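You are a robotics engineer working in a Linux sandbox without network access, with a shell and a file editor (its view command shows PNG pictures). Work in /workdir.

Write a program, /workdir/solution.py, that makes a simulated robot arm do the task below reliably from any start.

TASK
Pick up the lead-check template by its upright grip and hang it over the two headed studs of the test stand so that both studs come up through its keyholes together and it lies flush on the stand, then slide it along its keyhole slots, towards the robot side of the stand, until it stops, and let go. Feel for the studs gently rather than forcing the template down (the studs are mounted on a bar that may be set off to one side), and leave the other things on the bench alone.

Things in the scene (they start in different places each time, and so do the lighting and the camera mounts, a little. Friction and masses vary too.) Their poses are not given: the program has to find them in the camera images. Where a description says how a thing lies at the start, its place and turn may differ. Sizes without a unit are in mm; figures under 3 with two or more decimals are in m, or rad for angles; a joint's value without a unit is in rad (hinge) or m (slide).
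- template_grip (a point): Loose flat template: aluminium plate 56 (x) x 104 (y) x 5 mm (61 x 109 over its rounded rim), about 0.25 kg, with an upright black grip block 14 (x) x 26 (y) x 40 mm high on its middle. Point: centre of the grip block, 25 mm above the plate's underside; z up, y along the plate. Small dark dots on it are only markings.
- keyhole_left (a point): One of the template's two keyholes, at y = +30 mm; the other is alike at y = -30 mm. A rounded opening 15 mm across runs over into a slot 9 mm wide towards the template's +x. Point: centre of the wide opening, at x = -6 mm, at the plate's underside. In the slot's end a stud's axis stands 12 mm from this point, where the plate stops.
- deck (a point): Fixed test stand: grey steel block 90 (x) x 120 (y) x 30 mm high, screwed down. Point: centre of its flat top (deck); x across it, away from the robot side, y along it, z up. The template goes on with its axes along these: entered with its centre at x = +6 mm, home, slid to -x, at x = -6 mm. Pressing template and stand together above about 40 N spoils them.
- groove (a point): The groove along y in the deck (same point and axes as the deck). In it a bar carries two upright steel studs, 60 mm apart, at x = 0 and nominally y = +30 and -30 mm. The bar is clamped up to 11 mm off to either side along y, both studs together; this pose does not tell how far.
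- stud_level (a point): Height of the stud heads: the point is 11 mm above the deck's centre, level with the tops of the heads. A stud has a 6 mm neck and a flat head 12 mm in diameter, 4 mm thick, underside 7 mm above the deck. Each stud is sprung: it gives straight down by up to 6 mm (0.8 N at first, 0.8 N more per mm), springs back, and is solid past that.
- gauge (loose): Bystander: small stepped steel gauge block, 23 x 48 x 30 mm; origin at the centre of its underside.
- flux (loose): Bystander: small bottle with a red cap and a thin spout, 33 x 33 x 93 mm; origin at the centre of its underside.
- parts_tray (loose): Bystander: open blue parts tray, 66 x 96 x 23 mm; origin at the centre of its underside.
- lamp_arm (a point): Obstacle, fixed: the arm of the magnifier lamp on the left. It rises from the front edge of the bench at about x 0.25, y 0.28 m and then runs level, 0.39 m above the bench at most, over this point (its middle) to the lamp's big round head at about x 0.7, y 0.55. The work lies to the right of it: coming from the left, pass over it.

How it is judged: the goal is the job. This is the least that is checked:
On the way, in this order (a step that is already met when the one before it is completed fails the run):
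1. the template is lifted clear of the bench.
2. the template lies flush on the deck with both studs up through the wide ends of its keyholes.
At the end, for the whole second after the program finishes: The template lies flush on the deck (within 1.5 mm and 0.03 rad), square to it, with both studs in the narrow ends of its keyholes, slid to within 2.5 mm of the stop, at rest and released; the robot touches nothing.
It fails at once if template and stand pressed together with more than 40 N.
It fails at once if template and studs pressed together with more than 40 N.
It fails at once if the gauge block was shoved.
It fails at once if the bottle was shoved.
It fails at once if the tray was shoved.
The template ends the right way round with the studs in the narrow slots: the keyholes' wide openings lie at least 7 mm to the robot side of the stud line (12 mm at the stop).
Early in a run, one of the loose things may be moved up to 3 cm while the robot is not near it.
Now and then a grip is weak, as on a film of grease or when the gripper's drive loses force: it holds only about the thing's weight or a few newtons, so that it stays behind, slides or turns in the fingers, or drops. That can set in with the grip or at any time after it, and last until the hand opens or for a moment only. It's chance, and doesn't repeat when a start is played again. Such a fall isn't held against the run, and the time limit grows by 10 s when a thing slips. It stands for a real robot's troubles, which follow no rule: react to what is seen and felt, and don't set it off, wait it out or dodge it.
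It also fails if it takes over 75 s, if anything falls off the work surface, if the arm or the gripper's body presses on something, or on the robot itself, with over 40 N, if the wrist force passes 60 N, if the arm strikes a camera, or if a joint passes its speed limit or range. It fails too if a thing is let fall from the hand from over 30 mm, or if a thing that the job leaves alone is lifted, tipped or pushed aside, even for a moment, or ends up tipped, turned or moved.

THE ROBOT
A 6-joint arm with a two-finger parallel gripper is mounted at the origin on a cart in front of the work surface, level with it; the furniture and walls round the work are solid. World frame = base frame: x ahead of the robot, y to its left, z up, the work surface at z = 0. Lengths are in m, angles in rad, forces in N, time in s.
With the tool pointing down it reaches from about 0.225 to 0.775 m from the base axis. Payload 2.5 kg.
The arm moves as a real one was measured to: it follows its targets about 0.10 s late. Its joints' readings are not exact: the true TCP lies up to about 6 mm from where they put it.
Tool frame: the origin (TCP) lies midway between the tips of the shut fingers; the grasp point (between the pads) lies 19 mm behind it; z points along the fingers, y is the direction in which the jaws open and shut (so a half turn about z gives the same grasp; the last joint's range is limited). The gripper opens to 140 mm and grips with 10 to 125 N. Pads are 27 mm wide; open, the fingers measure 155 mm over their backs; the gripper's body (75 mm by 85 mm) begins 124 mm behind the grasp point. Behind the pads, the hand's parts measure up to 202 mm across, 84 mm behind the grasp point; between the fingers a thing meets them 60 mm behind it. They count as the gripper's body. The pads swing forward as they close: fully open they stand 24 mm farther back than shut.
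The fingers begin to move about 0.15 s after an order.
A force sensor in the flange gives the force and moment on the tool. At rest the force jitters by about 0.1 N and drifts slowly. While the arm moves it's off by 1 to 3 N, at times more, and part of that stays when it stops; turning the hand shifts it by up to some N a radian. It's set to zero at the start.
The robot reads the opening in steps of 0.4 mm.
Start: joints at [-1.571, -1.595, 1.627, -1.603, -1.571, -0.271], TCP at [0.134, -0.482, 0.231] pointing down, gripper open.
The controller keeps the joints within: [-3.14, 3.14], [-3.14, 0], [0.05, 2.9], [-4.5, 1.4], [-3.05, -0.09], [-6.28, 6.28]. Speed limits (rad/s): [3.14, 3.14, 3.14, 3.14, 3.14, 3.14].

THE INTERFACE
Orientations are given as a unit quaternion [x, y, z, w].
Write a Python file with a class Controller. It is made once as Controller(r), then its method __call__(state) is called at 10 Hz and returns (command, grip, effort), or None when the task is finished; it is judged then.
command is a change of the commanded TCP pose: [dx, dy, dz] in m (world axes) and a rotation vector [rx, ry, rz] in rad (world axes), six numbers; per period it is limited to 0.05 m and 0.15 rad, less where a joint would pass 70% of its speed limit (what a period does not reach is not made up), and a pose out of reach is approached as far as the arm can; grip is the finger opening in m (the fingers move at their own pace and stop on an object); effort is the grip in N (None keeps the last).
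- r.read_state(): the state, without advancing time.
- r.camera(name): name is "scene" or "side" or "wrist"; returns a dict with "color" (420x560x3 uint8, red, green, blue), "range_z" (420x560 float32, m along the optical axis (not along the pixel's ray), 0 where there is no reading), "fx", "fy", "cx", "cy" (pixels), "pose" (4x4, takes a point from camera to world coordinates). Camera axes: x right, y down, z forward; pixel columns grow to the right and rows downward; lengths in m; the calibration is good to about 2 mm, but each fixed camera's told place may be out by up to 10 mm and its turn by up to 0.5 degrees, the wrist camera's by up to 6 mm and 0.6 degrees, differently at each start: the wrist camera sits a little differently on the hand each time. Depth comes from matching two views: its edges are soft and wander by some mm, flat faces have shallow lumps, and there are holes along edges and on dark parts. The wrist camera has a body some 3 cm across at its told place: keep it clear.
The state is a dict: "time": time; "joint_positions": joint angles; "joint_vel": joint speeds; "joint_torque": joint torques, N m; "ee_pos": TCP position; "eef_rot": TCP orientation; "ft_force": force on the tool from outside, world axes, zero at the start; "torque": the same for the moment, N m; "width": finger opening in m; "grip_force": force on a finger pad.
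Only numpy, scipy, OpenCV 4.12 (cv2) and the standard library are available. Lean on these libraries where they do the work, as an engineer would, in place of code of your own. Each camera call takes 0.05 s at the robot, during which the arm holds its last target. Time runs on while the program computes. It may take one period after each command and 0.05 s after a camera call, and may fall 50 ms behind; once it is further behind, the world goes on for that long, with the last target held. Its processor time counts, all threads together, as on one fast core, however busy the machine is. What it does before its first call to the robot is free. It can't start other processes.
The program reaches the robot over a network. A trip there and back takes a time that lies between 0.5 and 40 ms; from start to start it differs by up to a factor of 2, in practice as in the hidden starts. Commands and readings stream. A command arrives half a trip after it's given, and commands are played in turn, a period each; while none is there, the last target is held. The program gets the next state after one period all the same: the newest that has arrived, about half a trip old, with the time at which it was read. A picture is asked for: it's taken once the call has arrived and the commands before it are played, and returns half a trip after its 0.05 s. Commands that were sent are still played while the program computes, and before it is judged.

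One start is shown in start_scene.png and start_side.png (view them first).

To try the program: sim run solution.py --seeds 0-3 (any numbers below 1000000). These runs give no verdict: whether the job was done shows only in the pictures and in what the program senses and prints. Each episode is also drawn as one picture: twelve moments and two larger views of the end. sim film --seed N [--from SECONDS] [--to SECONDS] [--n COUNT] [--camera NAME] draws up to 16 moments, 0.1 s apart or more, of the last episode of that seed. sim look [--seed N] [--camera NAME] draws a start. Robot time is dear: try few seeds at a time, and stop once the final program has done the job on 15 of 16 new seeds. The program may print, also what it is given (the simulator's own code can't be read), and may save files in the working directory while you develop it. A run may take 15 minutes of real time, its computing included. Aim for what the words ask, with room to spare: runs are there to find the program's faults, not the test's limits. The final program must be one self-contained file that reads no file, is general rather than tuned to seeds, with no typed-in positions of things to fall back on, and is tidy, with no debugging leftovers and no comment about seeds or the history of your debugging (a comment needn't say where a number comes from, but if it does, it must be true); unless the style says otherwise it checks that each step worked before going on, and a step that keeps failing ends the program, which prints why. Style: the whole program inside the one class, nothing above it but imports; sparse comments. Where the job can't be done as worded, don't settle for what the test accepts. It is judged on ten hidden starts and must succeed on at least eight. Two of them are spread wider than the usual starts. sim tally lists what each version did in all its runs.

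View /workdir/start_scene.png

View /workdir/start_side.png

```bash
cd /workdir; ls -la; sim --help; sim run --help; sim look --help; sim film --help; nproc; python3 -c "import matplotlib; print(matplotlib.__version__)"; python3 -V
```

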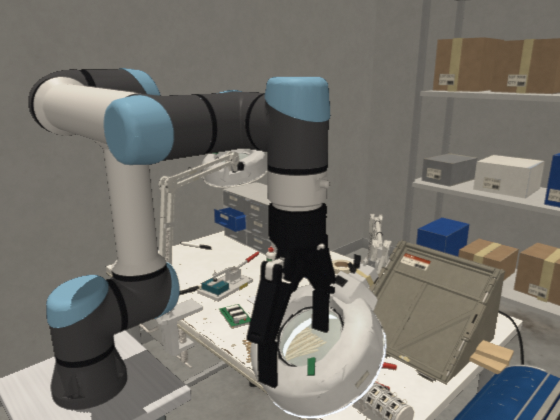

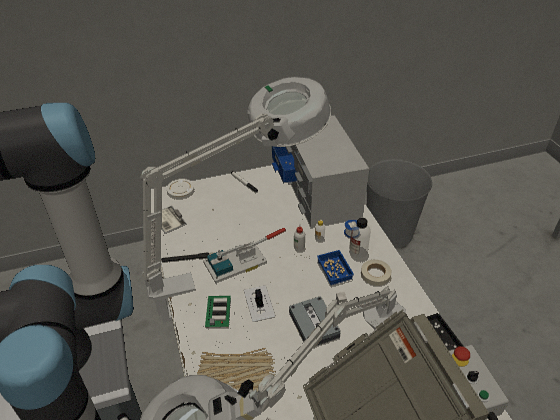

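```text
total 668
drwxr-xr-x  3 agent agent   4096 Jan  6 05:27 .
drwxr-xr-x 23 root  root    4096 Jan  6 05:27 ..
drwxr-xr-x  2 agent agent   4096 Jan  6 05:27 pics
-rw-r--r--  1 agent agent 283423 Jan  1  1970 start_scene.png
-rw-r--r--  1 agent agent 383140 Jan  1  1970 start_side.png
usage: sim [-h] {run,look,film,tally} ...

positional arguments:
  {run,look,film,tally}

options:
  -h, --help            show this help message and exit
usage: sim run [-h] [--seeds SEEDS] [--film] program

positional arguments:
  program

options:
  -h, --help     show this help message and exit
  --seeds SEEDS
  --film
usage: sim look [-h] [--seed SEED] [--camera CAMERA]

options:
  -h, --help       show this help message and exit
  --seed SEED
  --camera CAMERA
usage: sim film [-h] [--seed SEED] [--from START] [--to STOP] [--n N]
                [--camera CAMERA]

options:
  -h, --help       show this help message and exit
  --seed SEED
  --from START
  --to STOP
  --n N
  --camera CAMERA
4
Python 3.13.15
Traceback (most recent call last):
  File "<string>", line 1, in <module>
    import matplotlib; print(matplotlib.__version__)
    ^^^^^^^^^^^^^^^^^
ModuleNotFoundError: No module named 'matplotlib'
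```

```bash
cd /workdir; mkdir -p d; cat > grab.py <<'E'
import numpy as np, pickle, time
class Controller:
    def __init__(s,r): s.r=r
    def __call__(s,st):
        d={n:s.r.camera(n) for n in ("scene","side","wrist")}
        d['st']=st
        print(st)
        for n in ("scene","side","wrist"): print(n,{k:np.round(v,3) for k,v in d[n].items() if k not in('color','range_z')})
        pickle.dump(d,open('d/start_%d.pkl'%(time.time()*1000),'wb'))
        return None
E
sim run grab.py --seeds 0-3; ls d pics; sim look --seed 1 --camera side; sim look --seed 2
```

```text
seed 0: ran (1.49 s)
  peaks (forces smoothed over 0.04 s; joint_speed as a share of its limit): {'wrist_N': 0.02, 'joint_speed': 0.0}
  printed:
    {'time': 0.0, 'joint_positions': array([-1.571304, -1.5945  ,  1.627212, -1.6035  , -1.5708  , -0.27132 ]), 'joint_vel': array([ 0.00158946, -0.00055811, -0.00329212, -0.00064949, -0.00258414,
           -0.00038311]), 'joint_torque': array([ 2.64370578e-02, -2.24446739e+01, -2.37252898e+01, -2.68924472e+00,
           -1.35889901e-02,  1.29649139e-02]), 'ee_pos': array([ 0.13375417, -0.48178227,  0.23119296]), 'eef_rot': array([ 7.96088640e-01, -6.05180037e-01, -3.98058455e-06, -2.20497933e-06]), 'ft_force': array([0., 0., 0.]), 'torque': array([-6.57360591e-05, -9.24927352e-04,  5.59498174e-04]), 'grip_force': 0.0, 'width': 0.13986}
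    scene {'fx': np.float64(448.029), 'fy': np.float64(448.029), 'cx': np.float64(274.767), 'cy': np.float64(208.415), 'pose': array([[ 0.731, -0.233,  0.641, -0.265],
           [-0.681, -0.203,  0.703, -0.876],
           [-0.034, -0.951, -0.307,  0.634],
           [ 0.   ,  0.   ,  0.   ,  1.   ]])}
    side {'fx': np.float64(528.889), 'fy': np.float64(528.889), 'cx': np.float64(281.523), 'cy': np.float64(212.322), 'pose': array([[ 0.935, -0.252,  0.251,  0.264],
           [-0.355, -0.618,  0.702, -0.847],
           [-0.022, -0.745, -0.667,  1.092],
           [ 0.   ,  0.   ,  0.   ,  1.   ]])}
    wrist {'fx': np.float64(333.674), 'fy': np.float64(333.674), 'cx': np.float64(279.183), 'cy': np.float64(207.628), 'pose': array([[-0.964, -0.259, -0.064,  0.14 ],
           [-0.267,  0.936,  0.231, -0.563],
           [ 0.   ,  0.239, -0.971,  0.455],
           [ 0.   ,  0.   ,  0.   ,  1.   ]])}
seed 1: ran (1.48 s)
  peaks (forces smoothed over 0.04 s; joint_speed as a share of its limit): {'wrist_N': 0.02, 'joint_speed': 0.0}
  printed:
    {'time': 0.0, 'joint_positions': array([-1.571304, -1.5945  ,  1.6272  , -1.603512, -1.5708  , -0.271296]), 'joint_vel': array([-0.0002206 ,  0.00071786, -0.00290606,  0.00033095,  0.00245272,
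            0.00190078]), 'joint_torque': array([ 3.34606225e-02, -2.24871454e+01, -2.37092595e+01, -2.68443478e+00,
            2.22015322e-02,  3.01707264e-02]), 'ee_pos': array([ 0.13375416, -0.48179068,  0.23120006]), 'eef_rot': array([ 7.96081378e-01, -6.05189590e-01,  3.27681334e-06,  7.35173060e-06]), 'ft_force': array([0., 0., 0.]), 'torque': array([0.01072043, 0.00714654, 0.00403958]), 'grip_force': 0.0, 'width': 0.13986}
    scene {'fx': np.float64(448.029), 'fy': np.float64(448.029), 'cx': np.float64(274.767), 'cy': np.float64(208.415), 'pose': array([[ 0.735, -0.211,  0.644, -0.247],
           [-0.678, -0.223,  0.701, -0.857],
           [-0.004, -0.952, -0.307,  0.633],
           [ 0.   ,  0.   ,  0.   ,  1.   ]])}
    side {'fx': np.float64(528.889), 'fy': np.float64(528.889), 'cx': np.float64(281.523), 'cy': np.float64(212.322), 'pose': array([[ 0.941, -0.24 ,  0.239,  0.282],
           [-0.339, -0.648,  0.682, -0.842],
           [-0.009, -0.723, -0.691,  1.116],
           [ 0.   ,  0.   ,  0.   ,  1.   ]])}
    wrist {'fx': np.float64(333.674), 'fy': np.float64(333.674), 'cx': np.float64(279.183), 'cy': np.float64(207.628), 'pose': array([[-0.964, -0.259, -0.064,  0.14 ],
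           [-0.267,  0.936,  0.231, -0.563],
           [ 0.   ,  0.239, -0.971,  0.455],
           [ 0.   ,  0.   ,  0.   ,  1.   ]])}
seed 2: ran (1.48 s)
  peaks (forces smoothed over 0.04 s; joint_speed as a share of its limit): {'wrist_N': 0.02, 'joint_speed': 0.0}
  printed:
    {'time': 0.0, 'joint_positions': array([-1.57128 , -1.5945  ,  1.627212, -1.6035  , -1.570812, -0.271284]), 'joint_vel': array([-0.00054702, -0.00091638,  0.00099364,  0.00138429,  0.00118441,
           -0.00230778]), 'joint_torque': array([ 2.65534105e-02, -2.25156952e+01, -2.37265555e+01, -2.68989040e+00,
           -1.06501081e-02, -2.33210504e-02]), 'ee_pos': array([ 0.1337616 , -0.48177906,  0.23119296]), 'eef_rot': array([ 7.96085009e-01, -6.05184814e-01, -8.75891647e-06,  1.42393827e-06]), 'ft_force': array([0., 0., 0.]), 'torque': array([-0.00016457,  0.00155744,  0.00117446]), 'grip_force': 0.0, 'width': 0.13986}
    scene {'fx': np.float64(448.029), 'fy': np.float64(448.029), 'cx': np.float64(274.767), 'cy': np.float64(208.415), 'pose': array([[ 0.737, -0.209,  0.642, -0.271],
           [-0.676, -0.231,  0.7  , -0.873],
           [ 0.002, -0.95 , -0.312,  0.639],
           [ 0.   ,  0.   ,  0.   ,  1.   ]])}
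    side {'fx': np.float64(528.889), 'fy': np.float64(528.889), 'cx': np.float64(281.523), 'cy': np.float64(212.322), 'pose': array([[ 0.94 , -0.232,  0.249,  0.288],
           [-0.34 , -0.616,  0.711, -0.845],
           [-0.012, -0.753, -0.658,  1.112],
           [ 0.   ,  0.   ,  0.   ,  1.   ]])}
    wrist {'fx': np.float64(333.674), 'fy': np.float64(333.674), 'cx': np.float64(279.183), 'cy': np.float64(207.628), 'pose': array([[-0.964, -0.259, -0.064,  0.14 ],
           [-0.267,  0.936,  0.231, -0.563],
           [ 0.   ,  0.239, -0.971,  0.455],
           [ 0.   ,  0.   ,  0.   ,  1.   ]])}
seed 3: ran (1.5 s)
  peaks (forces smoothed over 0.04 s; joint_speed as a share of its limit): {'wrist_N': 0.02, 'joint_speed': 0.0}
  printed:
    {'time': 0.0, 'joint_positions': array([-1.571292, -1.5945  ,  1.6272  , -1.6035  , -1.570788, -0.271296]), 'joint_vel': array([-0.00097808,  0.00156426, -0.00038442,  0.00190534, -0.0009187 ,
           -0.00169309]), 'joint_torque': array([-5.54690930e-04, -2.25636616e+01, -2.37338522e+01, -2.65355368e+00,
            4.63368071e-03, -4.63520913e-03]), 'ee_pos': array([ 0.13376407, -0.48178495,  0.23119886]), 'eef_rot': array([ 7.96085009e-01, -6.05184814e-01,  4.42642591e-06, -1.05533922e-06]), 'ft_force': array([0., 0., 0.]), 'torque': array([-0.0084396 ,  0.00132187,  0.00643372]), 'grip_force': 0.0, 'width': 0.13986}
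    scene {'fx': np.float64(448.029), 'fy': np.float64(448.029), 'cx': np.float64(274.767), 'cy': np.float64(208.415), 'pose': array([[ 0.752, -0.185,  0.633, -0.26 ],
           [-0.659, -0.25 ,  0.71 , -0.861],
           [ 0.027, -0.951, -0.309,  0.644],
           [ 0.   ,  0.   ,  0.   ,  1.   ]])}
    side {'fx': np.float64(528.889), 'fy': np.float64(528.889), 'cx': np.float64(281.523), 'cy': np.float64(212.322), 'pose': array([[ 0.944, -0.204,  0.26 ,  0.264],
           [-0.329, -0.641,  0.694, -0.845],
           [ 0.025, -0.74 , -0.672,  1.109],
           [ 0.   ,  0.   ,  0.   ,  1.   ]])}
    wrist {'fx': np.float64(333.674), 'fy': np.float64(333.674), 'cx': np.float64(279.183), 'cy': np.float64(207.628), 'pose': array([[-0.964, -0.259, -0.064,  0.14 ],
           [-0.267,  0.936,  0.231, -0.563],
           [ 0.   ,  0.239, -0.971,  0.455],
           [ 0.   ,  0.   ,  0.   ,  1.   ]])}
4 run
d:
start_1799213316496.pkl
start_1799213316517.pkl
start_1799213316749.pkl
start_1799213316861.pkl

pics:
picture: /workdir/pics/look_1.png
picture: /workdir/pics/look_2.png
```

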